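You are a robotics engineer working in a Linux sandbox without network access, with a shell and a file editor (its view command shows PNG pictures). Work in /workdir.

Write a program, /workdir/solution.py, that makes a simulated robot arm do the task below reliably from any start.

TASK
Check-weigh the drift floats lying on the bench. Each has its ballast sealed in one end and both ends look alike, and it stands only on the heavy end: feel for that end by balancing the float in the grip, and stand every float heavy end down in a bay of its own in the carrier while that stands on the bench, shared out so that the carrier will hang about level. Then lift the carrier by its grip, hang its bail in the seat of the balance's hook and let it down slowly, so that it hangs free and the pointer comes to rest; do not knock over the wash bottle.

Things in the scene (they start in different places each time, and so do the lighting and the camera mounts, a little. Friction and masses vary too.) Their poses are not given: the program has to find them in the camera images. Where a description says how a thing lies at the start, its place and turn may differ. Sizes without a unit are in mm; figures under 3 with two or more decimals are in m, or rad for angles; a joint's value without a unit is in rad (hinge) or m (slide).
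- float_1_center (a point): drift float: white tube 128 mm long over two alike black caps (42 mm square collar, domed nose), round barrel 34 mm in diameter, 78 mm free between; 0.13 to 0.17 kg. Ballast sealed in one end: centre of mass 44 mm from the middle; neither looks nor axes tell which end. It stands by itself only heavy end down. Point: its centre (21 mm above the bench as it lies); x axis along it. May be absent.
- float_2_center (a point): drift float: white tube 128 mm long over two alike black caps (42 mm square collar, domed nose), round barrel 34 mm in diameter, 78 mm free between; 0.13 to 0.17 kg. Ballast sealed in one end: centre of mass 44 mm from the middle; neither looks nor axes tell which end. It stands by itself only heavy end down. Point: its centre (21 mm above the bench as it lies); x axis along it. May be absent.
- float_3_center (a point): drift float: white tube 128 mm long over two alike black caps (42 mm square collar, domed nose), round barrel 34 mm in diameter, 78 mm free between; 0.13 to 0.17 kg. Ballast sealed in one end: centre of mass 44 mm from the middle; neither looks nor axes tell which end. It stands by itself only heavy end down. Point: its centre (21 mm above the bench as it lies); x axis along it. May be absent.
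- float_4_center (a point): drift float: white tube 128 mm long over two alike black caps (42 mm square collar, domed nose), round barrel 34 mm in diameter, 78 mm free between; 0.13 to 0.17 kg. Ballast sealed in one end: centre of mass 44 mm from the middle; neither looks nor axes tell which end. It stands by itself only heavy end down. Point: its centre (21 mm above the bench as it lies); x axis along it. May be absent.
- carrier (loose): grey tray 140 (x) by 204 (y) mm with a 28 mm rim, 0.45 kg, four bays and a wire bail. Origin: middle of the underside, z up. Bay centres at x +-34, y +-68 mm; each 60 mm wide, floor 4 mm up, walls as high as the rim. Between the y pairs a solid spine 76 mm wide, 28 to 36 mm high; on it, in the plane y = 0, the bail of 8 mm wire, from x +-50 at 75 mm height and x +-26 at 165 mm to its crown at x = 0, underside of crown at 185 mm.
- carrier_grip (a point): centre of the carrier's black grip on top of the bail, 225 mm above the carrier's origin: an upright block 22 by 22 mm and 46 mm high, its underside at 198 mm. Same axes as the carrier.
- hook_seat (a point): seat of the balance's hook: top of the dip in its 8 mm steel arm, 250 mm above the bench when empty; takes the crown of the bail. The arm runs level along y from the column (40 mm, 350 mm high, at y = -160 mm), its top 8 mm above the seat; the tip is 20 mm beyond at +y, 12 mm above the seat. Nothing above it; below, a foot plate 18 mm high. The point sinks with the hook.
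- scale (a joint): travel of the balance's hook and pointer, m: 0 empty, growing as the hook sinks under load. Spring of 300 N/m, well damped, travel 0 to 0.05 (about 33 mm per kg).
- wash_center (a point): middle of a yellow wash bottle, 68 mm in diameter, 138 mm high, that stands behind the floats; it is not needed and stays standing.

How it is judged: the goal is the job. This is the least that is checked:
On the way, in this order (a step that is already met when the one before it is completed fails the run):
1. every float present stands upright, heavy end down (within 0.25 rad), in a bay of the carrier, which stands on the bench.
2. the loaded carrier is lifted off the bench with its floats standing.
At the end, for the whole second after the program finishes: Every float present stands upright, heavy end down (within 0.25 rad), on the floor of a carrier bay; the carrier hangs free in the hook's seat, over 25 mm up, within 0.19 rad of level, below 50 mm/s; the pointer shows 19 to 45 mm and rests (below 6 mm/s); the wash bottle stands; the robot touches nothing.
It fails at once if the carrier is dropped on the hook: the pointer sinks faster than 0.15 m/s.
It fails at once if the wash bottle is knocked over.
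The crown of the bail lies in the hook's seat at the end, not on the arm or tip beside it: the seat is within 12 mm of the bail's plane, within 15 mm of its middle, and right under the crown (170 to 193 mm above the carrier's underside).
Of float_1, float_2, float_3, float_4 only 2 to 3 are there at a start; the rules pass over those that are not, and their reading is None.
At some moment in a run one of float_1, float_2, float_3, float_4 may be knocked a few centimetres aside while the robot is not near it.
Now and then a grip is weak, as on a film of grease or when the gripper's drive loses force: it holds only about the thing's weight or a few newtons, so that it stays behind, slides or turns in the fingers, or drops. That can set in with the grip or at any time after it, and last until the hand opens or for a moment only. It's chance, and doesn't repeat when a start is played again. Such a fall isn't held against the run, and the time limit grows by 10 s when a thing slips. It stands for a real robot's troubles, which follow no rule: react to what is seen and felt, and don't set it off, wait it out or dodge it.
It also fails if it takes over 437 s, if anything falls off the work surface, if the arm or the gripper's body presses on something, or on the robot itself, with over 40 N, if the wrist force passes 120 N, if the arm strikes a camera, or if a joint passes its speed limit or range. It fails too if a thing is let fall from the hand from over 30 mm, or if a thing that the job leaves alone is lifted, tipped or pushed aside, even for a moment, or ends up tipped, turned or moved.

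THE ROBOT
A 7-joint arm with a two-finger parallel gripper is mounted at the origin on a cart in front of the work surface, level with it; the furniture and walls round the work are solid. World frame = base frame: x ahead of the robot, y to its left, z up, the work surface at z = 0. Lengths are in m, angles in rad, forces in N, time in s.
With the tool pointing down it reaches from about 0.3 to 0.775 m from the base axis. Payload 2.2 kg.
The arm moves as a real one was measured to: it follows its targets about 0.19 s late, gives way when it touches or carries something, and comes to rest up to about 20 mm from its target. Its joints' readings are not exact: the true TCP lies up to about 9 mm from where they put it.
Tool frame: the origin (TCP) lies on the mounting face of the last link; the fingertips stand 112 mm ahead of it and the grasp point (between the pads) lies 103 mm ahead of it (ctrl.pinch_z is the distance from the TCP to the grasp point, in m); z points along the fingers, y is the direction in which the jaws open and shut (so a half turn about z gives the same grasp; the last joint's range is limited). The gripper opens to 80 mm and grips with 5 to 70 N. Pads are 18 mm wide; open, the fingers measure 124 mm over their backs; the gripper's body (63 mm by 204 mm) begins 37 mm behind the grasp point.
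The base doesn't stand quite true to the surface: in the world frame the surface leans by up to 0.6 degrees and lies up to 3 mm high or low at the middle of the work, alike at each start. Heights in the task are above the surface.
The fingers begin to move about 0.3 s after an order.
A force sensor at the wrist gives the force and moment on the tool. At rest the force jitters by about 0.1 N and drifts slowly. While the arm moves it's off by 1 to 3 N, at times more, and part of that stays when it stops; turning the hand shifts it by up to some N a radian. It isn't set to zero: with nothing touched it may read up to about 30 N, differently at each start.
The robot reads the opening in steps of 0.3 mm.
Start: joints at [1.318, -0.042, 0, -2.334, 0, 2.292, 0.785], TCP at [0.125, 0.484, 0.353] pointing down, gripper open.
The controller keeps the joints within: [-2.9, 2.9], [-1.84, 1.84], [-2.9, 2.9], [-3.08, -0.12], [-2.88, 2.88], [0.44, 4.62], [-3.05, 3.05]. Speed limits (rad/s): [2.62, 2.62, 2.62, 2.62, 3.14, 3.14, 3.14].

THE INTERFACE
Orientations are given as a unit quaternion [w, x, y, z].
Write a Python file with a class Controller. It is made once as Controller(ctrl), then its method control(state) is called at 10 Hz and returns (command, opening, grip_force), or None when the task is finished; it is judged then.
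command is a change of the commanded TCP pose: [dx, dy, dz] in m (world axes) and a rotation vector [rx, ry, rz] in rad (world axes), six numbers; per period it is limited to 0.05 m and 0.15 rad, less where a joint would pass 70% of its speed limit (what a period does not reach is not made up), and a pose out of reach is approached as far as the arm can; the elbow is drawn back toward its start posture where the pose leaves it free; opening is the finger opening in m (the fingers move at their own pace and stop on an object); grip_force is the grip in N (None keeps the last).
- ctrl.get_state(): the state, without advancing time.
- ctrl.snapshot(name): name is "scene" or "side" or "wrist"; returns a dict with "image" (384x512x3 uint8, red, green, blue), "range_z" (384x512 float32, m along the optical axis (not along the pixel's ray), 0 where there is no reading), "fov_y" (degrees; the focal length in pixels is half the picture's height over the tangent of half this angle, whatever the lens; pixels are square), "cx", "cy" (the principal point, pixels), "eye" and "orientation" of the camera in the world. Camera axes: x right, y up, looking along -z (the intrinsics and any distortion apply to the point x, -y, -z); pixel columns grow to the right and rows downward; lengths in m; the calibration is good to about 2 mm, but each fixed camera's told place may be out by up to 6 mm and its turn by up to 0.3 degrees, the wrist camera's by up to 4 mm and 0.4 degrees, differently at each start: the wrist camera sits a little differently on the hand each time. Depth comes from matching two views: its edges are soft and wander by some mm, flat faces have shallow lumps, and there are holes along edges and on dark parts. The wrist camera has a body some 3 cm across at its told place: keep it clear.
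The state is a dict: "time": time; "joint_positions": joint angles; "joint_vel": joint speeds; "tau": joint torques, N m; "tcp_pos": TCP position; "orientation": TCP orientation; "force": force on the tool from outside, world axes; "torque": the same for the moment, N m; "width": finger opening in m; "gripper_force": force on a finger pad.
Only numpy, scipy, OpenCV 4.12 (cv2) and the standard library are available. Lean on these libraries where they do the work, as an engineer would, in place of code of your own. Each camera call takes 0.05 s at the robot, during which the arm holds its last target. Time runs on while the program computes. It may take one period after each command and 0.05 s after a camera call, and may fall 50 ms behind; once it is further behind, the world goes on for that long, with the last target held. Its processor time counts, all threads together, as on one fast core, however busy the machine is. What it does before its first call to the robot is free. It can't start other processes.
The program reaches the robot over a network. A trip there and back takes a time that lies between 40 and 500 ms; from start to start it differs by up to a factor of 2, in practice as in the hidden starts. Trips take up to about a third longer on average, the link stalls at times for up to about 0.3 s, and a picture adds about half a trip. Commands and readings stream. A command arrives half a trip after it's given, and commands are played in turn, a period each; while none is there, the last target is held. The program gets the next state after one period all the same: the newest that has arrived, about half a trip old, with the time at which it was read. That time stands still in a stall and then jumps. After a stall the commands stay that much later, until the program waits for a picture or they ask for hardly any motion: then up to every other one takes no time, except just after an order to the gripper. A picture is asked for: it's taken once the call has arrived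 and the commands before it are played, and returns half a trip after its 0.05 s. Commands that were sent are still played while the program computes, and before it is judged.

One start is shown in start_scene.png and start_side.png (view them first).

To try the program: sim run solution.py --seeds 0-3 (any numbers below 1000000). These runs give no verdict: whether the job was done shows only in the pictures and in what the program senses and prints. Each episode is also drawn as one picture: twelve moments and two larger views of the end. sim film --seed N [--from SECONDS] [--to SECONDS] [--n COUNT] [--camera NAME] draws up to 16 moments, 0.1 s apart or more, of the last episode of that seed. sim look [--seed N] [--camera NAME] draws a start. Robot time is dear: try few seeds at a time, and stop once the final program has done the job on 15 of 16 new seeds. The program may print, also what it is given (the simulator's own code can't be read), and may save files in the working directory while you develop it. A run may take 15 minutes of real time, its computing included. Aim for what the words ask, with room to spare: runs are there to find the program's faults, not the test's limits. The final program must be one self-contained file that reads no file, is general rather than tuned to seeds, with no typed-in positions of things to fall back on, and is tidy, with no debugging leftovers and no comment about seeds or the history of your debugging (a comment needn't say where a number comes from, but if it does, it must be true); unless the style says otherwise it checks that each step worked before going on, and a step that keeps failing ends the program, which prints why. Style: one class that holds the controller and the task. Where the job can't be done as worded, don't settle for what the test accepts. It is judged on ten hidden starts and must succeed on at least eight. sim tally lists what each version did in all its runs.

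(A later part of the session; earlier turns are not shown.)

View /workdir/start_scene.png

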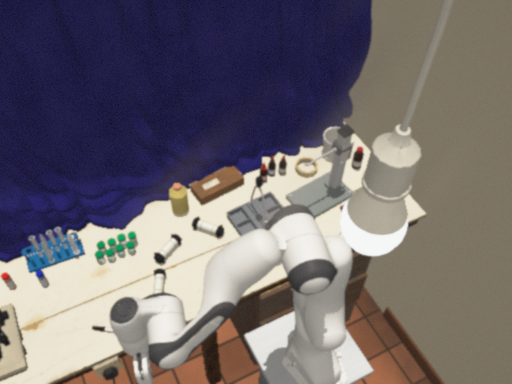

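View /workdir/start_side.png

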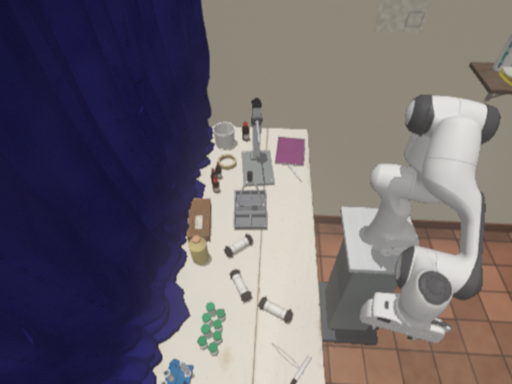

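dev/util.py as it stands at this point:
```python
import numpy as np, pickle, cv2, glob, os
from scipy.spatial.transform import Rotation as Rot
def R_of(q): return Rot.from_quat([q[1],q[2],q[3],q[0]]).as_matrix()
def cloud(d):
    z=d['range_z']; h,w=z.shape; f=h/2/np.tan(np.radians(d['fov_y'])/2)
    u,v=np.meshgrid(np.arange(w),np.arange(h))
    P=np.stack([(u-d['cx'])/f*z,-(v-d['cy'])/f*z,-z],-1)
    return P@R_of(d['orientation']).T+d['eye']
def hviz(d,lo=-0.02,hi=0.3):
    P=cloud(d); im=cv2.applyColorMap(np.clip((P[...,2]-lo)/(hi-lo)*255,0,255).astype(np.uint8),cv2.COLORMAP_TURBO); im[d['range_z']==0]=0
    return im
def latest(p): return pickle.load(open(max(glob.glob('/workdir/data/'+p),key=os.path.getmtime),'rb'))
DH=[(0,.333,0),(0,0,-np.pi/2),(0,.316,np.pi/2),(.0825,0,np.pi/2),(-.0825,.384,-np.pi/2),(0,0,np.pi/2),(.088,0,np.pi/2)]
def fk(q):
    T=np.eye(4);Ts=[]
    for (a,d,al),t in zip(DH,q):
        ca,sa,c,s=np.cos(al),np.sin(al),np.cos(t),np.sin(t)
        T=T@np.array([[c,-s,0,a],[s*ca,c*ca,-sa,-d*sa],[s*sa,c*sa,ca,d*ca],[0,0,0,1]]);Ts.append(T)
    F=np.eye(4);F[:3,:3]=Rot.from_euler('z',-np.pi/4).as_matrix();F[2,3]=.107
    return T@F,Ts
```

```bash
cd /workdir; cat > solution.py <<'EOF'
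"""Check-weigh the drift floats.

Each float is lifted by its middle, and the moment at the wrist tells its heavy
end. It is laid down light end outward, taken again with a leaning hand and
swung upright. That grip reaches the carrier's near bays; for a far bay the float
is first stood on the bench and taken from above by its collar. Last, the carrier
is hung on the balance. The bench is surveyed afresh after every step, so a slip
or a knock only leads to that step being done again.

A hand pose is [x, y, z, yaw, pitch, roll] of the grasp point. At zero angles the
fingers point down and the camera is on the +x side; pitch raises the camera.
"""
from types import SimpleNamespace

import cv2
import numpy as np
from scipy.optimize import least_squares
from scipy.spatial.transform import Rotation


class Controller:
    PERIOD = 0.1
    LAG = 0.9               # s until the answer to a command shows in the state
    MAX_FAILURES = 8
    UP = np.array([0.0, 0.0, 1.0])

    # Floats; distances along a float count from its middle.
    FLOAT_HALF = 0.064
    LYING_HEIGHT = 0.021
    BARREL_HALF = 0.039
    BARREL_WIDTH = 0.034
    COLLAR_AT = 0.049
    COLLAR_WIDTH = 0.042
    LEAN = 0.49             # pitch of the leaning grip on a lying float
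    LEAN_GRIP_AT = 0.022
    FLOAT_FORCE = 50.0

    # Carrier, in its own frame with x pointing away from the robot. The order of
    # the bays fills a diagonal first, which keeps the load balanced.
    BAYS = np.array([[0.034, 0.068, 0.004], [-0.034, -0.068, 0.004],
                     [-0.034, 0.068, 0.004], [0.034, -0.068, 0.004]])
    BAIL = np.array([[0.050, 0, 0.036], [0.050, 0, 0.075], [0.026, 0, 0.165], [0, 0, 0.189]])
    CROWN = np.array([0.0, 0.0, 0.185])
    GRIP = np.array([0.0, 0.0, 0.221])
    GRIP_TOP = 0.248
    GRIP_WIDTH = 0.022
    CARRIER_FORCE = 70.0

    # Balance; the hook's centre line is given from its seat.
    HOOK = np.array([[0, 0.020, 0.008], [0, 0.006, -0.004], [0, -0.006, -0.004],
                     [0, -0.020, 0.004], [0, -0.105, 0.004]])
    SEAT_HEIGHT = 0.25
    OVER_SEAT = 0.027       # height of the crown over the seat while it passes the tip
    SPRING = 300.0

    # ------------------------------------------------------------------ interface

    def __init__(self, ctrl):
        self.carrier_shell = self._shell(self._carrier_distance, [-0.08, -0.11, 0], [0.08, 0.11, 0.26])
        self.float_shell = self._shell(self._float_envelope, [-0.07, -0.04, -0.04], [0.07, 0.04, 0.04])
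        self.ctrl = ctrl
        self.state = ctrl.get_state()
        self.sent = self._frame(self.state["tcp_pos"], self._matrix(self.state["orientation"]))
        self.pose = self._pose_of(self._hand())
        self.bias = np.zeros(6)     # added to the pose to make up for friction and sag
        self.opening = 0.08
        self.grip_force = self.FLOAT_FORCE
        self.held = None            # the thing in the fingers: its kind and frame in the hand
        self.mount = None           # the told camera frame in the hand
        self.mount_error = np.zeros(3)
        self.bench = np.zeros(3)    # z = bench . (x, y, 1)
        self.clutter = np.empty((0, 3))
        self.carrier = self.hook = None
        self.floats = []
        self.float_count = 0
        self.task = self._task()

    def control(self, state):
        self.state = state
        try:
            next(self.task)
        except StopIteration:
            return None
        turn = Rotation.from_rotvec(self.bias[3:]).as_matrix() @ self._frame_of(self.pose).R
        tcp = self.pose[:3] + self.bias[:3] - self.ctrl.pinch_z * turn[:, 2]
        command = np.r_[tcp - self.sent.p, Rotation.from_matrix(turn @ self.sent.R.T).as_rotvec()]
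        command /= max(1.0, np.linalg.norm(command[:3]) / 0.049, np.linalg.norm(command[3:]) / 0.149)
        self.sent = self._frame(self.sent.p + command[:3],
                                Rotation.from_rotvec(command[3:]).as_matrix() @ self.sent.R)
        return command, self.opening, self.grip_force

    def _say(self, text):
        print(f"[{self.state['time']:5.1f} s] {text}")

    # ----------------------------------------------------------------------- task

    def _task(self):
        """Do the next step that the bench calls for until the job is done."""
        failed = False
        for _ in range(self.MAX_FAILURES):
            try:
                if failed:
                    yield from self._recover()
                if not self.float_count:
                    yield from self._first_survey()
                else:
                    yield from self._survey()
                while self._loose_floats():
                    yield from self._load_next_float()
                    yield from self._survey()
                if not self._hangs_in_seat():
                    yield from self._hang_carrier()
                yield from self._check_weighing()
                return
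            except RuntimeError as error:
                self._say(f"step failed: {error}")
                failed = True
        self._say("giving up: the steps keep failing")

    def _loose_floats(self):
        return [f for f in self.floats if self._bay_of(f) is None]

    def _bay_of(self, item):
        """Index of the bay in which a float stands, or None."""
        if self._is_upright(item):
            top = self._into(self.carrier, item.p + self.FLOAT_HALF * item.R[:, 0])
            for index, offset in enumerate(top - self.BAYS - 2 * self.FLOAT_HALF * self.UP):
                if np.hypot(*offset[:2]) < 0.028 and abs(offset[2]) < 0.008:
                    return index
        return None

    def _next_bay(self):
        """The free bay that balances the load best."""
        taken = {self._bay_of(f) for f in self.floats} - {None}
        moment = self.BAYS[list(taken), :2].sum(axis=0)
        free = [i for i in range(len(self.BAYS)) if i not in taken]
        return min(free, key=lambda i: round(np.linalg.norm(moment + self.BAYS[i, :2]), 4))

    def _load_next_float(self):
        if self._height(self.carrier.p) > 0.025:
            raise RuntimeError("a float is loose, but the carrier is off the bench")
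        bay = self._next_bay()
        loose = self._loose_floats()
        item = min(loose, key=lambda f: (not self._is_upright(f), np.linalg.norm(f.p - self.carrier.p)))
        if not self._is_upright(item):
            item = yield from self._weigh(item)
            yield from self._raise_upright(item)
            if self.BAYS[bay, 0] < 0:
                yield from self._insert(bay)
                return
            item = yield from self._stand_on_bench()
        yield from self._take_by_collar(item, bay)
        yield from self._insert(bay)

    def _recover(self):
        """Put down whatever is still in the fingers and get clear of it."""
        yield from self._rest(watch_grip=False)
        if self.held and self._grip_lost():
            self.held = None
        if self.held and self.held.kind == "carrier":
            yield from self._return_carrier()
        elif self.held:
            yield from self._stand_on_bench()
        else:
            yield from self._release(0.06)
            yield from self._withdraw()

    # ---------------------------------------------------------------- float steps

    def _weigh(self, item):
        """Feel for the heavy end, then lay the float down with its light end outward."""
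        item, grasp = yield from self._reach(item, self._middle_grasps, 0.06)
        hover = self.pose.copy()
        tare = yield from self._wrench()
        yield from self._grasp(item, grasp, self.BARREL_WIDTH)
        # The sensor's offset depends on the last motion, so come to the tare's pose from above.
        yield from self._move(self._raised(hover, 0.025), 0.1)
        yield from self._move(hover, 0.1)
        yield from self._rest()
        moment = self._ballast_moment((yield from self._wrench()) - tare)
        yield from self._check_float_in_hand()
        self._say(f"ballast moment {moment:+.3f} N m")
        if not 0.025 < abs(moment) < 0.14:
            raise RuntimeError("the ballast moment is not clear")
        # From here on the float's x axis points to its light end.
        if (self.held.R[0, 0] > 0) == (moment > 0):
            self.held.R = self.held.R @ np.diag([-1.0, -1.0, 1.0])
        pitch = -np.arctan(-self.held.R[2, 0] / self.held.R[0, 0])
        spot = self._free_spot(np.pi * (moment > 0), pitch, self.pose[5], regrasp=True)
        loaded = yield from self._set_down(spot)
        item = yield from self._release(0.06)
        check = self._ballast_moment(loaded - (yield from self._wrench()))
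        if check * moment < 0:
            raise RuntimeError("the moment at the release contradicts the weighing")
        return item

    def _ballast_moment(self, wrench):
        """Moment about the jaw axis; positive if the heavy end is on the camera's side."""
        return -wrench[3:] @ self._hand().R[:, 1]

    def _middle_grasps(self, item):
        grasps = []
        for axis in (item.R[:, 0], -item.R[:, 0]):
            yaw = self._wrist_yaw(np.arctan2(axis[1], axis[0]), item.p)
            twist = abs(yaw - self._azimuth(item.p) - 0.6)
            slope = np.arcsin(axis[2])
            for pitch in (0.0, -0.25, 0.25):
                for roll in (0.0, -0.22, 0.22):
                    cost = 0.001 * twist + 0.03 * (abs(pitch) + abs(roll)) + (twist > 2.6)
                    grasps.append((np.r_[item.p, yaw, np.clip(0.6 * slope + pitch, -0.5, 0.5), roll], cost))
        return grasps

    def _leaning_grasp(self, item):
        """Grip toward the light end, which lies outward, with the hand leaning over it."""
        axis = item.R[:, 0] * np.sign(item.R[:2, 0] @ item.p[:2])
        point = item.p + self.LEAN_GRIP_AT * axis + 0.002 * self.UP
        return np.r_[point, np.arctan2(axis[1], axis[0]), np.arcsin(axis[2]) - self.LEAN, 0.0]

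    def _raise_upright(self, item):
        item, grasp = yield from self._reach(item, lambda f: [(self._leaning_grasp(f), 0.0)], 0.06)
        yield from self._grasp(item, grasp, self.BARREL_WIDTH)
        self.held.outline = self._outline((yield from self._look()))
        if self.held.R[0, 0] < 0:
            self.held.R = self.held.R @ np.diag([-1.0, -1.0, 1.0])
        lifted = self._raised(grasp, 0.09)
        lifted[3] = self._azimuth(lifted)
        yield from self._move(lifted, 0.15)
        lifted[2] += 0.05
        lifted[4] = np.pi / 2 - self.LEAN
        yield from self._move(lifted)

    def _stand_on_bench(self):
        """Put the held float down on a free spot, the way it sits in the hand."""
        yield from self._move(self._raised(self.pose, 0.04 * (self._height(self.pose) < 0.14)), 0.1)
        yield from self._set_down(self._free_spot(None, self.pose[4], self.pose[5]), doubt=0.02)
        item = yield from self._release(0.064)
        yield from self._withdraw()
        return item

    def _take_by_collar(self, item, bay):
        """Grip a standing float from above, on two flats of its upper collar."""
        def grasps(seen):
            point = seen.p + (self.COLLAR_AT - 0.002) * seen.R[:, 0]
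            flat = np.arctan2(seen.R[1, 1], seen.R[0, 1])
            yaws = [self._wrist_yaw(flat + k * np.pi / 2, point) for k in range(4)]
            return [(np.r_[point, yaw, -0.12, 0.0], 0.004 * abs(yaw - wanted)) for yaw in yaws]

        wanted = np.sign(self.BAYS[bay, 1]) * np.pi / 2
        item, grasp = yield from self._reach(item, grasps, 0.07)
        yield from self._grasp(item, grasp, self.COLLAR_WIDTH)
        yield from self._move(self._raised(grasp, 0.05), 0.1)

    def _bay_pose(self, bay):
        """Hand pose at which the held float stands on the floor of a bay."""
        axis = self.held.R[:, 0]
        pitch = np.arctan2(axis[0], -axis[2])
        yaw = self._pose_of(self.carrier, hand=False)[3]
        if pitch < 0.5:
            yaw += np.sign(self.BAYS[bay, 1]) * np.pi / 2
        pose = np.r_[0, 0, 0, yaw, pitch, 0]
        pose[:3] = self._out_of(self.carrier, self.BAYS[bay]) - self._out_of(
            self._frame_of(pose), self.held.p - self.FLOAT_HALF * axis)
        return pose

    def _insert(self, bay):
        """Stand the upright float in a bay."""
        front = self._raised(self._bay_pose(bay), 0.06)
        front[:3] -= 0.03 * self.carrier.R[:, 0]
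        yield from self._travel(front)
        for _ in range(3):
            view = yield from self._check_float_in_hand()
            self.carrier = self._fit_carrier(view, self.carrier, level=True)
            seated = self._bay_pose(bay)
            yield from self._move(self._raised(seated, 0.06), 0.1)
            yield from self._move(self._raised(seated, 0.036), 0.1)
            yield from self._settle()
            stopped = yield from self._touch_down(seated[2])
            if stopped < 0.007:
                yield from self._release(self.held.width + 0.022)
                yield from self._withdraw()
                self._say(f"float set into bay {bay + 1}")
                return
            self._say(f"float stopped {1000 * stopped:.0f} mm above the bay's floor")
            yield from self._move(self._raised(seated, 0.06), 0.1)
        raise RuntimeError("the float does not go into its bay")

    def _check_float_in_hand(self):
        """Look at the held float and bring its frame in the hand up to date."""
        view = yield from self._look()
        if self.held.outline is not None:
            # In the leaning grip the cap is too close for depth, so its outline is compared.
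            outline = self._outline(view)
            overlap = (outline & self.held.outline).sum() / max(1, (outline | self.held.outline).sum())
            if overlap < 0.85:
                raise RuntimeError("the float has slipped in the fingers")
            return view
        seen = self._fit_float(view, self._compose(view.hand, self.held))
        if seen is None:
            raise RuntimeError("the float is not where it was gripped")
        seen = self._relative(view.hand, seen)
        turned = np.linalg.norm(np.cross(seen.R[:, 0], self.held.R[:, 0]))
        moved = np.linalg.norm(seen.p - self.held.p)
        if turned > 0.08 or moved > 0.006:
            self._say("the float has shifted in the fingers")
            self.held.p, self.held.R = seen.p, seen.R
        return view

    def _free_spot(self, turn, pitch, roll, regrasp=False):
        """The nearest roomy pose at which the held float rests on the bench.

        The hand's yaw is `turn` from the outward direction, or the nearer of 0 and pi if None.
        """
        if turn is None:
            turn = np.pi * (abs(self.pose[3] - self._azimuth(self.pose)) > 2.2)
        obstacles = self._obstacles()
        best, best_score = None, -np.inf
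        spots = [(radius * np.cos(azimuth), radius * np.sin(azimuth))
                 for radius in np.linspace(0.44, 0.58, 6) for azimuth in np.linspace(-0.2, 0.72, 17)]
        for xy in sorted(spots, key=lambda xy: np.linalg.norm(xy - self.pose[:2])):
            penalty = 0.04 * np.linalg.norm(xy - self.pose[:2])
            if best_score > 0.03 - penalty:
                break
            pose = np.r_[xy, 0.0, self._azimuth(xy) + turn, pitch, roll]
            item = self._compose(self._frame_of(pose), self.held)
            upright = abs(item.R[2, 0])
            depth = (self.COLLAR_AT + 0.015 * upright) * upright + self.LYING_HEIGHT * np.sqrt(1 - upright ** 2)
            pose[2] = depth - self._height(item.p)
            item.p[2] += pose[2]
            gap = self._gap(pose, obstacles)
            if regrasp:
                gap = min(gap, self._gap(self._leaning_grasp(item), obstacles))
            if min(gap, 0.03) - penalty > best_score:
                best, best_score = pose, min(gap, 0.03) - penalty
        if best_score < -0.01:
            raise RuntimeError("there is no free spot on the bench")
        return best

    def _set_down(self, spot, doubt=0.0):
        """Lower the held float onto the bench; returns the wrench just before."""
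        yield from self._travel(self._raised(spot, 0.05))
        yield from self._move(self._raised(spot, 0.018), 0.1)
        yield from self._settle(0.005)
        loaded = yield from self._wrench()
        yield from self._touch_down(spot[2], doubt)
        return loaded

    # -------------------------------------------------------------- carrier steps

    def _crown_from_seat(self, carrier):
        return self._into(self.hook, self._out_of(carrier, self.CROWN))

    def _hangs_in_seat(self):
        x, y, z = self._crown_from_seat(self.carrier)
        return abs(x) < 0.010 and abs(y) < 0.009 and -0.05 < z < -0.012

    def _on_hook(self, carrier):
        x, y, z = self._crown_from_seat(carrier)
        return abs(x) < 0.03 and -0.12 < y < 0.028 and z > -0.055

    def _hook_pose(self, y, z):
        """Hand pose that holds the carrier level with its crown at (y, z) from the seat."""
        crown = self._out_of(self.hook, [0.0, y, z])
        return self._pose_holding(self._frame(crown - self.CROWN, self.hook.R))

    def _pose_holding(self, carrier):
        turn = carrier.R @ self.held.R.T
        return self._pose_of(self._frame(carrier.p - turn @ self.held.p, turn))

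    def _grip_grasps(self):
        flip = np.diag([1.0, -1.0, -1.0])
        point = self._out_of(self.carrier, self.GRIP)
        turns = (Rotation.from_euler("z", angle).as_matrix() for angle in (0.0, np.pi / 2))
        return [(self._pose_of(self._frame(point, self.carrier.R @ turn @ flip)), 0.008 * k)
                for k, turn in enumerate(turns)]

    def _hang_carrier(self):
        if not self._on_hook(self.carrier):
            # Seen from where the hand will be, the hook's place is free of the arm's errors.
            above = self.hook.p + (self.OVER_SEAT + 0.06) * self.UP
            yield from self._travel(np.r_[above, self._pose_of(self.hook, hand=False)[3], 0.0, 0.0])
            self.hook = self._fit_hook((yield from self._look()), self.hook)
        grasp = self._best_grasp(self._grip_grasps(), self._obstacles(carrier=False), 0.06)
        self.opening = 0.06
        yield from self._travel(self._raised(grasp, 0.08))
        self.carrier = self._fit_carrier((yield from self._look()), self.carrier)
        grasp = self._best_grasp(self._grip_grasps(), self._obstacles(carrier=False), 0.06)
        yield from self._move(self._raised(grasp, 0.045), 0.1)
        yield from self._settle()
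        tare = (yield from self._wrench())[2]
        yield from self._grasp(self.carrier, grasp, self.GRIP_WIDTH, "carrier")

        if self._on_hook(self.carrier):
            yield from self._move(self._hook_pose(self._crown_from_seat(self.carrier)[1], self.OVER_SEAT), 0.04)
        else:
            yield from self._move(self._raised(grasp, 0.04), 0.05)
            yield from self._check_carrier_in_hand()
            yield from self._move(self._hook_pose(0.065, self.OVER_SEAT), 0.1)
        for _ in range(3):
            yield from self._settle()
            if not (yield from self._check_carrier_in_hand()):
                break
            y = self._crown_from_seat(self._compose(self._hand(), self.held))[1]
            yield from self._move(self._hook_pose(y, self.OVER_SEAT), 0.05)
        weight = tare - (yield from self._wrench())[2]
        if weight < 4.5:
            raise RuntimeError(f"the carrier weighs only {weight:.1f} N in the hand")
        yield from self._move(self._hook_pose(0.0, self.OVER_SEAT), 0.04, max_force=8.0)
        yield from self._check_carrier_in_hand()
        yield from self._move(self._hook_pose(0.0, 0.012), 0.03)
        yield from self._settle()
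        yield from self._let_down(tare, weight)

    def _check_carrier_in_hand(self):
        """Bring the carrier's frame in the hand up to date; True if it had shifted."""
        view = yield from self._look()
        seen = self._relative(view.hand, self._fit_carrier(view, self._compose(view.hand, self.held)))
        shift = np.linalg.norm(self._out_of(seen, self.CROWN) - self._out_of(self.held, self.CROWN))
        self.held.p, self.held.R = seen.p, seen.R
        if self._into(seen, np.zeros(3))[2] > self.GRIP_TOP - 0.006:
            raise RuntimeError("the carrier's grip is sliding out of the fingers")
        return shift > 0.003

    def _let_down(self, tare, weight):
        """Hand the carrier's weight over to the spring, then let go."""
        empty = self._hook_pose(0.0, 0.0)[2]
        load = weight
        goal = empty - 0.7 * weight / self.SPRING
        for _ in range(5):
            while self.pose[2] > goal and tare - self.state["force"][2] > -1.5:
                self.pose[2] = max(goal, self.pose[2] - 0.015 * self.PERIOD)
                yield from self._tick(trim=True)
            yield from self._rest()
            load = tare - (yield from self._wrench())[2]
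            if load < 0.4:
                break
            goal = self.pose[2] - load / self.SPRING
            if goal < empty - 0.055:
                break
        if load > 1.0:
            raise RuntimeError("the hook does not take the carrier's weight")
        self.carrier = self._compose(self._hand(), self.held)
        self.held = None
        # Opened slowly, the fingers let the carrier find its level without swinging.
        for self.opening in np.arange(self.GRIP_WIDTH - 0.002, self.GRIP_WIDTH + 0.016, 0.0006):
            yield from self._tick()
        yield from self._release(0.06)
        yield from self._move(self._raised(self.pose, 0.08), 0.08)

    def _return_carrier(self):
        """Take the held carrier back to where it stood."""
        if self._on_hook(self._compose(self._hand(), self.held)):
            yield from self._move(self._hook_pose(0.0, self.OVER_SEAT), 0.04)
            yield from self._move(self._hook_pose(0.065, self.OVER_SEAT), 0.04)
        spot = self._pose_holding(self.carrier_home)
        yield from self._move(self._raised(spot, 0.05), 0.1)
        yield from self._move(self._raised(spot, 0.025), 0.05)
        yield from self._settle(0.005)
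        yield from self._touch_down(spot[2], 0.01, threshold=5.0)
        self.carrier = yield from self._release(0.06)
        yield from self._withdraw()

    def _check_weighing(self):
        """Watch the hanging carrier until it rests, and read the balance."""
        over = self._out_of(self.hook, [0.0, 0.0, 0.14])
        yield from self._travel(np.r_[over, self._pose_of(self.hook, hand=False)[3], 0.1, 0.0])
        places = []
        while len(places) < 25:
            view = yield from self._look()
            self.carrier = self._fit_carrier(view, self.carrier)
            places.append(self.carrier.p)
            if len(places) >= 4 and np.ptp(places[-4:], axis=0).max() < 0.002:
                break
        else:
            raise RuntimeError("the carrier does not come to rest")
        bays = {self._bay_of(f) for f in self._find_floats(view)} - {None}
        tilt = np.arccos(self.carrier.R[2, 2])
        if not self._hangs_in_seat() or tilt > 0.17 or len(bays) != self.float_count:
            raise RuntimeError("the carrier does not hang as it should")
        travel = -self._crown_from_seat(self.carrier)[2]
        self._say(f"done: {len(bays)} floats, hook down by {1000 * travel:.0f} mm, tilt {tilt:.2f} rad")

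    # ------------------------------------------------------------------- gripping

    def _best_grasp(self, grasps, obstacles, opening):
        """Of (pose, cost) pairs, the pose with the best mix of room and low cost."""
        gaps = [min(0.02, self._gap(pose, obstacles, opening)) for pose, _ in grasps]
        best = np.argmax([gap - cost for gap, (_, cost) in zip(gaps, grasps)])
        if gaps[best] < -0.002:
            raise RuntimeError("there is no room for the hand")
        return grasps[best][0]

    def _reach(self, item, grasps, opening):
        """Look at a float from close by and hover over it; returns it and the grasp."""
        self.opening = opening
        for _ in range(3):
            grasp = self._best_grasp(grasps(item), self._obstacles(without=item), opening)
            yield from self._travel(self._raised(grasp, 0.10))
            self._note_floats(self._find_floats((yield from self._look())))
            if not item.fresh:
                raise RuntimeError("the float is no longer where it was")
            again = self._best_grasp(grasps(item), self._obstacles(without=item), opening)
            if np.linalg.norm(again[:3] - grasp[:3]) < 0.025 and np.abs(again[3:] - grasp[3:]).max() < 0.4:
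                yield from self._move(self._raised(again, 0.034), 0.12)
                yield from self._settle()
                return item, again
        raise RuntimeError("the float does not keep its place")

    def _grasp(self, item, grasp, width, kind="float"):
        yield from self._move(grasp, 0.05, max_force=10.0)
        yield from self._settle()
        self.grip_force = self.FLOAT_FORCE if kind == "float" else self.CARRIER_FORCE
        self.opening = 0.0
        yield from self._wait_for_fingers()
        if not width - 0.004 < self.state["width"] < width + 0.007:
            raise RuntimeError(f"the fingers closed to {1000 * self.state['width']:.0f} mm on the {kind}")
        self.held = self._relative(self._hand(), item)
        self.held.p[1] = 0.0 if kind == "float" else self.held.p[1]
        self.held.kind, self.held.width, self.held.outline = kind, self.state["width"], None
        self.floats = [f for f in self.floats if f is not item]

    def _grip_lost(self):
        return self.state["width"] < self.held.width - 0.012

    def _release(self, opening):
        """Open the fingers; returns the frame of what they held."""
        item = None
        if self.held:
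            item = self._compose(self._hand(), self.held)
            if self.held.kind == "float":
                self.floats.append(item)
        self.held = None
        self.opening = opening
        yield from self._wait_for_fingers()
        if self.state["width"] < opening - 0.005:
            raise RuntimeError("the fingers do not open")
        return item

    def _wait_for_fingers(self):
        yield from self._wait(self.LAG + 0.2)
        for _ in range(15):
            width = self.state["width"]
            yield from self._wait(0.15)
            if abs(self.state["width"] - width) < 0.0005:
                return

    def _withdraw(self):
        """Back the open hand out along its fingers and stand it up again."""
        pose = self.pose.copy()
        pose[:3] -= 0.06 * self._frame_of(pose).R[:, 2]
        yield from self._move(pose, 0.1)
        if pose[4] > 0.5:
            # The wrist passes its stretched posture calmly only in the plane of the arm.
            pose[2] += 0.05
            pose[3] = self._azimuth(pose)
            yield from self._move(pose)
            pose[2] += 0.08
            pose[4] = 0.1
            yield from self._move(pose)

    # --------------------------------------------------------------------- motion

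    def _hand(self):
        turn = self._matrix(self.state["orientation"])
        return self._frame(self.state["tcp_pos"] + self.ctrl.pinch_z * turn[:, 2], turn)

    def _error(self):
        hand, wanted = self._hand(), self._frame_of(self.pose)
        return np.r_[wanted.p - hand.p, Rotation.from_matrix(wanted.R @ hand.R.T).as_rotvec()]

    def _tick(self, trim=False, watch_grip=True):
        """Let one period pass; `trim` steers out all errors but the height's."""
        if trim:
            self.bias += 0.06 * self._error() * [1, 1, 0, 1, 1, 1]
        yield
        if watch_grip and self.held and self._grip_lost():
            raise RuntimeError(f"the {self.held.kind} has slipped out of the fingers")

    def _wait(self, seconds, watch_grip=True):
        end = self.state["time"] + seconds
        while self.state["time"] < end:
            yield from self._tick(watch_grip=watch_grip)

    def _rest(self, watch_grip=True):
        yield from self._wait(self.LAG - 0.2, watch_grip)
        for _ in range(10):
            place = self._hand().p
            yield from self._wait(0.15, watch_grip)
            if np.linalg.norm(self._hand().p - place) < 0.0006:
                return

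    def _settle(self, tolerance=0.0025):
        """Shift the command until the hand rests at its pose."""
        for _ in range(5):
            yield from self._rest()
            error = self._error()
            miss = max(np.linalg.norm(error[:3]), 0.15 * np.linalg.norm(error[3:]))
            if miss < tolerance:
                return
            self.bias += error
        if miss > 0.008:
            raise RuntimeError("the hand does not reach its pose")

    def _wrench(self):
        readings = []
        for _ in range(5):
            readings.append(np.r_[self.state["force"], self.state["torque"]])
            yield from self._tick()
        return np.mean(readings, axis=0)

    def _move(self, goal, speed=0.25, max_force=np.inf):
        """Move in a straight line, and back again if something is in the way."""
        start, force = self.pose.copy(), self.state["force"]
        span = goal - start
        seconds = max(np.linalg.norm(span[:3]) / speed, np.linalg.norm(span[3:] * [1, 1.5, 1.5]) / 0.9)
        steps = int((seconds + min(0.5, 3 * seconds)) / self.PERIOD) + 1
        rates = np.minimum(np.minimum(np.arange(steps), np.arange(steps)[::-1]) + 1, 6)
        for share in np.cumsum(rates) / rates.sum():
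            self.pose = start + share * span
            yield from self._tick()
            if np.linalg.norm(self.state["force"] - force) > max_force:
                yield from self._move(start, 0.1)
                raise RuntimeError("the hand has met something")

    def _travel(self, goal):
        """Move to a pose by the lowest path that keeps clear of everything."""
        obstacles = self._obstacles()
        start = self.pose.copy()
        room = min(0.03, self._gap(start, obstacles), self._gap(goal, obstacles)) - 0.003
        for height in np.r_[0.0, np.arange(max(start[2], goal[2]), 0.5, 0.04)]:
            corners = [start] + [self._raised(p, max(0.0, height - p[2])) for p in (start, goal)] + [goal]
            poses = (a + share * (b - a) for a, b in zip(corners, corners[1:])
                     for share in np.linspace(0, 1, int(np.linalg.norm((b - a) * [50, 50, 50, 6, 6, 6])) + 2)[1:])
            if all(self._gap(pose, obstacles) >= room for pose in poses):
                for corner in corners[1:]:
                    if np.abs(corner - self.pose).max() > 1e-6:
                        yield from self._move(corner, 0.2 if self.held else 0.3)
                return
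        raise RuntimeError("there is no free path")

    def _touch_down(self, expected, doubt=0.0, threshold=2.0):
        """Lower the hand until its load meets a support; returns the height over `expected`."""
        free = (yield from self._wrench())[2]
        pressing = 0
        while self._hand().p[2] > expected - 0.008 - doubt and self.pose[2] > expected - 0.025 - doubt:
            speed = 0.018 if self.pose[2] > expected + 0.004 else 0.006
            self.pose[2] -= speed * self.PERIOD
            yield from self._tick(trim=True)
            pressing = pressing + 1 if self.state["force"][2] - free > threshold else 0
            if pressing == 2:
                self.pose[2] = self._hand().p[2]
                return self.pose[2] - expected
        raise RuntimeError("the load has met no support")

    def _wrist_yaw(self, yaw, place):
        """The same yaw, in the turn that the last joint can reach."""
        middle = self._azimuth(place) + np.pi / 4
        return middle + (yaw - middle + np.pi) % (2 * np.pi) - np.pi

    # ------------------------------------------------------------------ clearance

    def _obstacles(self, without=None, carrier=True):
        points = [self.clutter]
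        if carrier and self.carrier:
            points.append(self._out_of(self.carrier, self.carrier_shell))
        points += [self._out_of(f, self.float_shell) for f in self.floats if f is not without]
        return np.vstack(points)

    def _gap(self, pose, obstacles, opening=None):
        """Distance from the hand, wrist and held float to the nearest obstacle, up to 0.1 m."""
        hand = self._frame_of(pose)
        near = obstacles[np.abs(obstacles - (hand.p - 0.08 * hand.R[:, 2])).max(axis=1) < 0.24]
        if not len(near):
            return 0.1
        points = self._into(hand, near)
        mirrored = np.c_[points[:, 0], np.abs(points[:, 1]), points[:, 2]]
        jaw = (opening or (self.held.width if self.held else self.opening)) / 2
        across = np.cross(self.UP, hand.p) / np.hypot(*hand.p[:2])
        wrist = hand.p - 0.21 * hand.R[:, 2] + 0.088 * np.cross(across, hand.R[:, 2])
        gaps = [self._box_distance(points, [0, 0, -0.085], [0.032, 0.102, 0.048]),                # body
                self._box_distance(points, [0.066, 0, -0.083], [0.036, 0.02, 0.02]),              # camera
                self._box_distance(mirrored, [0, jaw + 0.012, -0.024], [0.011, 0.012, 0.014]),    # fingers
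                self._box_distance(mirrored, [0, jaw + 0.007, 0], [0.009, 0.007, 0.009]),         # pads
                self._wire_distance(points, np.array([[0, 0, -0.13], [0, 0, -0.24]])) - 0.052,    # last links
                self._wire_distance(near, wrist + np.outer([-0.05, 0.05], across)) - 0.06]
        if self.held and self.held.kind == "float":
            gaps.append(self._float_envelope(self._into(self.held, points)))
        return min(0.1, min(gap.min() for gap in gaps))

    # -------------------------------------------------------------------- surveys

    def _overview(self, azimuth):
        yield from self._travel(np.r_[0.53 * np.cos(azimuth), 0.53 * np.sin(azimuth), 0.43, azimuth, 0.3, 0.0])
        return (yield from self._look())

    def _first_survey(self):
        """Find the floats, the carrier and the hook, and map all that is to be left alone."""
        views = []
        for azimuth in (0.55, 0.05, -0.45):
            views.append((yield from self._overview(azimuth)))
        self.carrier = self.carrier_home = self._find_carrier(views[1])
        self.hook = self._find_hook(views[2])
        self.floats = []
        for view in views:
            self._note_floats(self._find_floats(view), reach=0.04)
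        if len(self.floats) < 2:
            raise RuntimeError("fewer than two floats are in sight")
        self.float_count = len(self.floats)
        self._map_clutter(views)
        self._say(f"found {self.float_count} floats, the carrier and the hook")

    def _survey(self):
        """Find the carrier and all floats again."""
        self.opening = 0.08
        view = yield from self._overview(self._azimuth(self.carrier.p))
        self.carrier = self._find_carrier(view)
        found = self._find_floats(view)
        for azimuth in (0.5, -0.45, 0.9):
            if len(found) >= self.float_count:
                break
            more = self._find_floats((yield from self._overview(azimuth)))
            found += [f for f in more if all(np.linalg.norm(f.p - g.p) > 0.035 for g in found)]
        self.floats = found
        if len(found) < self.float_count:
            raise RuntimeError("a float is missing")
        self.float_count = len(found)

    def _note_floats(self, seen, reach=0.08):
        """Match floats just seen to those known, and mark them as fresh."""
        for item in self.floats:
            item.fresh = False
        known = list(self.floats)
        distance = lambda new: min((np.linalg.norm(new.p - f.p) for f in known), default=np.inf)
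        for new in sorted(seen, key=distance):
            if distance(new) < reach:
                old = min(known, key=lambda f: np.linalg.norm(new.p - f.p))
                old.p, old.R, old.fresh = new.p, new.R, True
                known = [f for f in known if f is not old]
            elif not self.float_count:
                self.floats.append(new)

    def _map_clutter(self, views):
        points = np.vstack([v.xyz[v.smooth & (v.height > 0.008)] for v in views])
        keep = self._box_distance(self._into(self.carrier, points), [0, 0, 0.13], [0.07, 0.102, 0.13]) > 0.012
        for item in self.floats:
            keep &= self._float_envelope(self._into(item, points)) > 0.012
        points = self._thin(points[keep & (points[:, 0] > 0.25) & (points[:, 2] < 0.45)], 0.008, least=3)
        # What is seen from above is solid below, except for the arm of the hook.
        solid = points[self._wire_distance(self._into(self.hook, points), self.HOOK) > 0.03]
        below = np.vstack([solid - depth * self.UP for depth in np.arange(0.02, 0.4, 0.02)])
        self.clutter = np.vstack([points, self._thin(below[below[:, 2] > 0.01], 0.016)])

    # --------------------------------------------------------------------- vision

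    def _look(self):
        yield from self._wait(0.3)
        view = self._view(self.ctrl.snapshot("wrist"))
        yield from self._tick()
        return view

    def _view(self, shot):
        """Turn a wrist picture into world points, with masks of the kinds of pixel."""
        depth = shot["range_z"]
        rows, columns = np.indices(depth.shape, dtype=np.float32)
        focal = depth.shape[0] / 2 / np.tan(np.radians(shot["fov_y"]) / 2)
        rays = np.dstack([(columns - shot["cx"]) / focal, (shot["cy"] - rows) / focal, -np.ones_like(rows)])
        camera = self._frame(shot["eye"], self._matrix(shot["orientation"]))
        if self.mount is None:
            self._calibrate(camera, rays * depth[..., None], depth)
        turn = camera.R @ self.mount.R.T
        hand = self._frame(camera.p - turn @ self.mount.p, turn)
        camera.p = camera.p - turn @ self.mount_error
        xyz = self._out_of(camera, rays * depth[..., None])

        x, y, z = np.moveaxis(self._into(hand, xyz), -1, 0)
        jaw = self.state["width"] / 2
        fingers = (depth > 0) & (abs(x) < 0.018) & (z < 0.013) & (abs(y) > jaw - 0.002) & (abs(y) < jaw + 0.03)
        fingers = cv2.dilate(fingers.astype(np.uint8), np.ones((11, 11))) > 0
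        valid = (depth > 0) & ~fingers
        kernel = np.ones((3, 3))
        step = cv2.dilate(depth, kernel) - cv2.erode(np.where(depth > 0, depth, np.inf), kernel)
        smooth = valid & (step < 0.003 + 0.016 * depth)
        self._fit_bench(xyz[::4, ::4][smooth[::4, ::4]])
        height = self._height(xyz)

        value = shot["image"].max(axis=2)
        on_bench = value[valid & (abs(height) < 0.004)]
        lit = np.percentile(on_bench, 85) if len(on_bench) > 500 else 170
        dark = value < np.clip(0.28 * lit, 38, 62)
        pale = (value > 0.36 * lit) & (shot["image"].min(axis=2) > 0.65 * value)
        return SimpleNamespace(camera=camera, hand=hand, focal=focal, centre=np.array([shot["cx"], shot["cy"]]),
                               rays=rays, depth=depth, xyz=xyz, height=height, fingers=fingers, valid=valid,
                               smooth=smooth, dark=dark, pale=pale & ~dark)

    def _calibrate(self, camera, points, depth):
        """Find the error in the camera's told place from the open fingers in its picture."""
        self.state = self.ctrl.get_state()
        self.mount = self._relative(self._hand(), camera)
        inside = cv2.erode(((depth > 0) & (depth < 0.14)).astype(np.uint8), np.ones((3, 3))) > 0
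        x, y, z = self._out_of(self.mount, points[inside]).T
        if (y < 0).sum() < 300 or (y > 0).sum() < 300:
            return
        middle = (np.percentile(y[y < 0], 98) + np.percentile(y[y > 0], 2)) / 2
        tip = np.percentile(z, 98)
        flank = np.median(x[(z > tip - 0.013) & (z < tip - 0.003) & (abs(y - middle) > 0.045)])
        self.mount_error = np.clip([flank - 0.0085, middle, tip - 0.0065], -0.004, 0.004)

    def _fit_bench(self, points):
        rows = np.c_[points[:, :2], np.ones(len(points))]
        plane = self.bench
        for band in (0.015, 0.006, 0.003, 0.002):
            near = (abs(points[:, 2] - rows @ plane) < band) & (points[:, 0] > 0.25)
            if near.sum() < 500:
                return
            plane = np.linalg.lstsq(rows[near], points[near, 2], rcond=None)[0]
        if np.hypot(*plane[:2]) < 0.04:
            self.bench = plane

    def _height(self, points):
        return points[..., 2] - points[..., :2] @ self.bench[:2] - self.bench[2]

    def _outline(self, view):
        """Pixels of the dark cap just in front of the camera."""
        close = view.dark & (view.depth < 0.095)
        return cv2.morphologyEx(close.astype(np.uint8), cv2.MORPH_OPEN, np.ones((7, 7))) > 0

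    def _blobs(self, view, mask, least_area):
        """The points of each connected part of a mask that covers at least the given area."""
        count, labels, stats, _ = cv2.connectedComponentsWithStats(mask.astype(np.uint8))
        for label in np.flatnonzero(stats[1:count, cv2.CC_STAT_AREA] > 30) + 1:
            part = labels == label
            if np.sum((view.depth[part] / view.focal) ** 2) > least_area:
                yield view.xyz[part]

    def _is_upright(self, item):
        return item.R[2, 0] > 0.94

    def _find_floats(self, view):
        """Frames of the floats in a picture, x along the float and never downward."""
        mask = view.smooth & (view.height > 0.024) & (view.height < 0.23)
        mask &= (np.hypot(view.xyz[..., 0], view.xyz[..., 1]) < 0.8) & (view.xyz[..., 0] > 0.25)
        mask[mask] = self._carrier_distance(self._into(self.carrier, view.xyz[mask])) > 0.006
        found = []
        for points in self._blobs(view, mask & view.dark & (view.height > 0.095), 4e-4):
            found.append(self._fit_standing_float(view, points))
        for points in self._blobs(view, mask & view.pale, 5e-4):
            middle = points.mean(axis=0)
            axis = np.linalg.eigh(np.cov(points.T))[1][:, 2]
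            if 0.04 < np.ptp(points @ axis) < 0.11:
                away = (middle - view.camera.p) / np.linalg.norm(middle - view.camera.p)
                item = self._fit_float(view, self._frame_along(middle + 0.013 * away, axis))
                if item and self._agreement(view, item) > 0.75:
                    found.append(self._rested(item))
        floats = []
        for item in filter(None, found):
            if all(np.linalg.norm(item.p - other.p) > 0.03 for other in floats):
                floats.append(item)
        return floats

    def _rested(self, item):
        """Use the bench for the height and slope of a float that lies on it."""
        axis = item.R[:, 0]
        if abs(axis[2]) < 0.1 and abs(self._height(item.p) - self.LYING_HEIGHT) < 0.005:
            item.p[2] += self.LYING_HEIGHT - self._height(item.p)
            axis = np.r_[axis[:2], axis[:2] @ self.bench[:2]]
        return self._frame_along(item.p, axis * np.copysign(1, axis[2]))

    def _fit_float(self, view, item):
        """Fit a float to its barrel's depth, and lengthwise to where black meets white."""
        near = view.smooth & (view.height > 0.008) & (view.dark | view.pale)
        near[near] = np.linalg.norm(view.xyz[near] - item.p, axis=1) < 0.11
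        points, dark = view.xyz[near], view.dark[near]
        shifts = np.arange(-0.03, 0.0301, 0.0005)
        for band in (0.012, 0.005):
            local = self._into(item, points)
            tube = abs(np.hypot(local[:, 1], local[:, 2]) - self.BARREL_WIDTH / 2) < band
            barrel = points[tube & ~dark & (abs(local[:, 0]) < self.BARREL_HALF)]
            if len(barrel) < 60:
                return None
            item = self._fit(lambda p: np.hypot(p[:, 1], p[:, 2]) - self.BARREL_WIDTH / 2,
                             barrel, item, [1, 2, 4, 5])
            stride = tube.sum() // 3000 + 1
            along = abs(self._into(item, points[tube][::stride])[:, 0] - shifts[:, None])
            fits = np.where(dark[tube][::stride], (along > self.BARREL_HALF) & (along < 0.067),
                            along < self.BARREL_HALF).sum(axis=1)
            best = shifts[fits >= 0.995 * fits.max()]
            item.p = item.p + np.clip(0.0, best.min(), best.max()) * item.R[:, 0] if np.ptp(best) > 0.01 \
                else item.p + best.mean() * item.R[:, 0]
        return item

    def _agreement(self, view, item):
        """Share of the points along a float that look as they should; 0 if too few show."""
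        along = np.array([-57, -50, -43, -32, -16, -8, 0, 8, 16, 32, 43, 50, 57]) / 1000
        cap = abs(along) > self.BARREL_HALF
        eye = self._into(item, view.camera.p) * [0, 1, 1]
        surface = np.outer(along, [1, 0, 0]) + 0.0175 * eye / np.linalg.norm(eye)
        x, y, z = self._into(view.camera, self._out_of(item, surface)).T
        pixels = np.rint(view.centre + view.focal * np.c_[x / -z, y / z]).astype(int)
        inside = (pixels >= 0).all(axis=1) & (pixels < view.depth.shape[::-1]).all(axis=1)
        at = tuple((pixels * inside[:, None]).T[::-1])
        behind = np.where(view.depth[at] > 0, view.depth[at] + z, 0.0)
        shown = inside & ~view.fingers[at] & (behind > -0.015)
        right = np.where(cap, view.dark[at], view.pale[at]) & (abs(behind) < 0.01)
        if (shown & cap).sum() < 3 or (shown & ~cap).sum() < 4:
            return 0.0
        return min(right[shown & ~cap].mean(), right[shown & cap].mean() + 0.15)

    def _fit_standing_float(self, view, cap):
        """A standing float from the points of its upper cap; its y axis faces a collar flat."""
        top = np.percentile(cap[:, 2], 95)
        size = np.ptp(cap[:, :2], axis=0)
        if size.min() < 0.025 or size.max() > 0.075:
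            return None
        middle = cap[cap[:, 2] > top - 0.006].mean(axis=0)
        item = self._frame_along(np.r_[middle[:2], top - self.FLOAT_HALF], self.UP)
        around = view.smooth & (view.height > 0.05)
        around[around] = np.linalg.norm(view.xyz[around, :2] - item.p[:2], axis=1) < 0.032
        points = view.xyz[around & view.dark]
        points = points[points[:, 2] < top + 0.01]

        def turned(angle):
            return self._frame(item.p, Rotation.from_euler("z", angle).as_matrix() @ item.R)

        def misfit(frame):
            return np.minimum(abs(self._float_distance(self._into(frame, points))), 0.004).mean()

        item = min((self._fit(self._float_distance, points, turned(angle), [0, 1, 2, 3])
                    for angle in (0.0, np.pi / 6, np.pi / 3)), key=misfit)
        return item if misfit(item) < 0.002 and self._height(item.p) > 0.055 else None

    def _find_carrier(self, view):
        """Find the carrier by its black grip, and its turn by the tray below."""
        tray = self._thin(view.xyz[view.smooth & (view.height > 0.012) & (view.height < 0.14)], 0.006)
        best, best_score = None, 0
        for points in self._blobs(view, view.valid & view.dark & (view.height > 0.19) & (view.height < 0.34), 1e-4):
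            top = np.percentile(points[:, 2], 90)
            origin = np.r_[points[points[:, 2] > top - 0.008, :2].mean(axis=0), top - self.GRIP_TOP]
            near = tray[np.linalg.norm(tray[:, :2] - origin[:2], axis=1) < 0.135]
            for yaw in np.arange(-1.5, 1.6, 0.1):
                frame = self._frame(origin, Rotation.from_euler("z", yaw).as_matrix())
                score = np.sum(abs(self._carrier_distance(self._into(frame, near))) < 0.004)
                if score > best_score:
                    best, best_score = frame, score
        if best is None:
            raise RuntimeError("the carrier is not in sight")
        return self._fit_carrier(view, best)

    def _fit_carrier(self, view, carrier, level=False):
        """Refine the carrier's frame; `level` keeps its tilt as it is."""
        points = view.xyz[view.smooth & (view.height > 0.007)]
        points = self._thin(points[np.linalg.norm(points - self._out_of(carrier, [0, 0, 0.1]), axis=1) < 0.19], 0.004)
        for band in (0.025, 0.008, 0.004):
            near = points[abs(self._carrier_distance(self._into(carrier, points))) < band]
            if len(near) < 250:
                raise RuntimeError("the carrier is not where it was expected")
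            carrier = self._fit(self._carrier_distance, near, carrier, [0, 1, 2, 5] if level else list(range(6)),
                                scale=band / 4)
        return carrier

    def _find_hook(self, view):
        """Find the hook as a thin level arm that points away from a tall column."""
        apart = np.linalg.norm(view.xyz[..., :2] - self.carrier.p[:2], axis=2) > 0.08
        mask = view.valid & apart & (abs(view.height - self.SEAT_HEIGHT) < 0.018) & (view.xyz[..., 0] < 0.75)
        points = self._thin(view.xyz[mask], 0.003)
        tall = view.xyz[view.smooth & (view.height > 0.29) & (view.xyz[..., 0] < 0.75)]
        if len(tall) < 50:
            raise RuntimeError("the balance is not in sight")
        column = np.median(tall, axis=0)
        reach = np.linalg.norm(points[:, :2] - column[:2], axis=1)
        arm = points[(reach > 0.07) & (reach < 0.22)]
        if len(arm) < 30:
            raise RuntimeError("the hook is not in sight")
        dx, dy, x, y = cv2.fitLine(arm[:, :2].astype(np.float32), cv2.DIST_WELSCH, 0.003, 0.001, 0.001).ravel()
        along = np.array([dx, dy, 0.0]) * np.sign(dx * (x - column[0]) + dy * (y - column[1]))
        line = self._frame([x, y, np.median(arm[:, 2]) - 0.006], np.c_[np.cross(along, self.UP), along, self.UP])
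        local = self._into(line, arm)
        tip = np.percentile(local[abs(local[:, 0]) < 0.006, 1], 99)
        return self._fit_hook(view, self._frame(line.p + (tip - 0.022) * along, line.R))

    def _fit_hook(self, view, hook):
        def distance(points):
            return self._wire_distance(points, self.HOOK) - 0.004

        points = view.xyz[view.smooth & (abs(view.height - self.SEAT_HEIGHT) < 0.03)]
        for band in (0.015, 0.004):
            local = self._into(hook, points)
            near = points[(distance(local) < band) & (local[:, 1] > -0.1)]
            if len(near) < 60:
                raise RuntimeError("the hook is not where it was expected")
            hook = self._fit(distance, near, hook, [0, 1, 2, 5])
        return hook

    def _fit(self, distance, points, frame, free, scale=0.001):
        """Move a frame along its `free` axes (3 shifts, 3 turns) until the shape meets the points."""
        def moved(values):
            change = np.zeros(6)
            change[free] = values
            return self._compose(frame, self._frame(change[:3], Rotation.from_rotvec(20 * change[3:]).as_matrix()))

        points = points[::len(points) // 1200 + 1]
        result = least_squares(lambda values: distance(self._into(moved(values), points)), np.zeros(len(free)),
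                               loss="cauchy", f_scale=scale, x_scale=0.005, ftol=1e-3, max_nfev=20)
        return moved(result.x)

    # --------------------------------------------------------------------- shapes

    def _carrier_distance(self, points):
        quarter = np.c_[np.abs(points[:, :2]), points[:, 2]]
        tray = np.maximum(self._box_distance(quarter, [0, 0, 0.014], [0.07, 0.102, 0.014]),
                          -self._box_distance(quarter, [0.034, 0.068, 0.054], [0.03, 0.03, 0.05]))
        return np.min([tray, self._box_distance(quarter, [0, 0, 0.016], [0.064, 0.038, 0.016]),
                       self._box_distance(quarter, [0, 0, 0.225], [0.011, 0.011, 0.023]),
                       self._wire_distance(quarter, self.BAIL) - 0.004], axis=0)

    def _float_distance(self, points):
        x, y, z = np.abs(points).T
        radial = np.hypot(y, z)
        tube = np.maximum(radial - np.where(x < self.BARREL_HALF, 0.017, 0.0185),
                          x - self.FLOAT_HALF + np.minimum(radial, 0.0185) ** 2 / 0.116)
        collar = self._box_distance(np.c_[x, y, z], [self.COLLAR_AT, 0, 0], [0, 0.017, 0.017]) - 0.004
        return np.minimum(tube, collar)

    def _float_envelope(self, points):
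        radial = np.hypot(points[:, 1], points[:, 2])
        return self._box_distance(np.c_[points[:, 0], radial], [0, 0], [self.FLOAT_HALF, 0.023])

    @staticmethod
    def _box_distance(points, centre, half):
        outside = np.abs(points - centre) - half
        return np.linalg.norm(np.maximum(outside, 0), axis=1) + np.minimum(outside.max(axis=1), 0)

    @staticmethod
    def _wire_distance(points, corners):
        distances = []
        for a, b in zip(corners, corners[1:]):
            share = np.clip((points - a) @ (b - a) / ((b - a) @ (b - a)), 0, 1)
            distances.append(np.linalg.norm(points - a - np.outer(share, b - a), axis=1))
        return np.min(distances, axis=0)

    def _shell(self, distance, low, high):
        """Points on the surface of a shape."""
        grid = np.stack(np.meshgrid(*(np.arange(a, b, 0.003) for a, b in zip(low, high))), axis=-1).reshape(-1, 3)
        return self._thin(grid[abs(distance(grid)) < 0.0016], 0.01)

    @staticmethod
    def _thin(points, cell, least=1):
        """One point from each cube of the given size that holds at least `least` of them."""
        keys = np.floor(points / cell).astype(np.int64) @ [1 << 40, 1 << 20, 1]
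        _, first, counts = np.unique(keys, return_index=True, return_counts=True)
        return points[first[counts >= least]]

    # --------------------------------------------------------------------- frames

    @staticmethod
    def _frame(p, R):
        return SimpleNamespace(p=np.array(p, dtype=float), R=R)

    @staticmethod
    def _matrix(quaternion):
        return Rotation.from_quat(np.roll(quaternion, -1)).as_matrix()

    @staticmethod
    def _out_of(frame, points):
        return np.asarray(points) @ frame.R.T + frame.p

    @staticmethod
    def _into(frame, points):
        return (points - frame.p) @ frame.R

    @staticmethod
    def _azimuth(place):
        return np.arctan2(place[1], place[0])

    @staticmethod
    def _raised(pose, height):
        return pose + [0, 0, height, 0, 0, 0]

    def _compose(self, outer, inner):
        return self._frame(self._out_of(outer, inner.p), outer.R @ inner.R)

    def _relative(self, outer, frame):
        return self._frame(self._into(outer, frame.p), outer.R.T @ frame.R)

    def _frame_along(self, origin, axis):
        return self._frame(origin, Rotation.align_vectors([axis], [[1, 0, 0]])[0].as_matrix())

    def _frame_of(self, pose):
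        return self._frame(pose[:3], Rotation.from_euler("ZYX", [pose[3], -pose[4], pose[5] + np.pi]).as_matrix())

    def _pose_of(self, frame, hand=True):
        turn = frame.R @ np.diag([1.0, -1.0, -1.0]) if hand else frame.R
        yaw, pitch, roll = Rotation.from_matrix(turn).as_euler("ZYX")
        return np.r_[frame.p, yaw, -pitch, roll]
EOF
cat > dev/offline.py <<'EOF'
from util import *
import sys,time; sys.path.insert(0,'/workdir')
np.set_printoptions(suppress=True,precision=4,linewidth=200)
from solution import Controller
class Fake:
    pinch_z=.1034
    def __init__(s,st): s.st=st
    def get_state(s): return s.st
def yaw(f,k=0): return round(float(np.arctan2(f.R[1,k],f.R[0,k])),3)
if __name__=='__main__':
  for f in sorted(glob.glob('/workdir/data/e2*')):
    log,snaps=pickle.load(open(f,'rb'))
    fk_=Fake(snaps[1][2]); c=Controller(fk_); views=[]
    t=time.process_time()
    for n,d,s in snaps[1:]: c.state=s; views.append(c._view(d))
    t1=time.process_time()
    c.carrier=c._find_carrier(views[1]); t2=time.process_time(); c.hook=c._find_hook(views[2]); t3=time.process_time()
    print('mount',c.mount_error,'bench',c.bench,'carrier',c.carrier.p,yaw(c.carrier),c.carrier.R[:2,2],'h',c._height(c.carrier.p).round(4),'hook',c.hook.p,yaw(c.hook))
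    for v in views:
        fl=c._find_floats(v); print('   ',[(x.p,yaw(x),round(c._agreement(v,x),2)) for x in fl]); c._note_floats(fl,.04)
    t4=time.process_time(); c._map_clutter(views); t5=time.process_time()
    ob=c._obstacles(); c._gap(np.r_[.55,.05,.1,0,1.,0],ob); t6=time.process_time()
    print('   times',np.diff([t,t1,t2,t3,t4,t5,t6]),len(ob))
EOF
cd dev; OMP_NUM_THREADS=1 python3 offline.py
```

```text
Traceback (most recent call last):
  File "/workdir/dev/offline.py", line 17, in <module>
    c.carrier=c._find_carrier(views[1]); t2=time.process_time(); c.hook=c._find_hook(views[2]); t3=time.process_time()
                                                                        ~~~~~~~~~~~~^^^^^^^^^^
  File "/workdir/solution.py", line 966, in _find_hook
    raise RuntimeError("the balance is not in sight")
RuntimeError: the balance is not in sight
```

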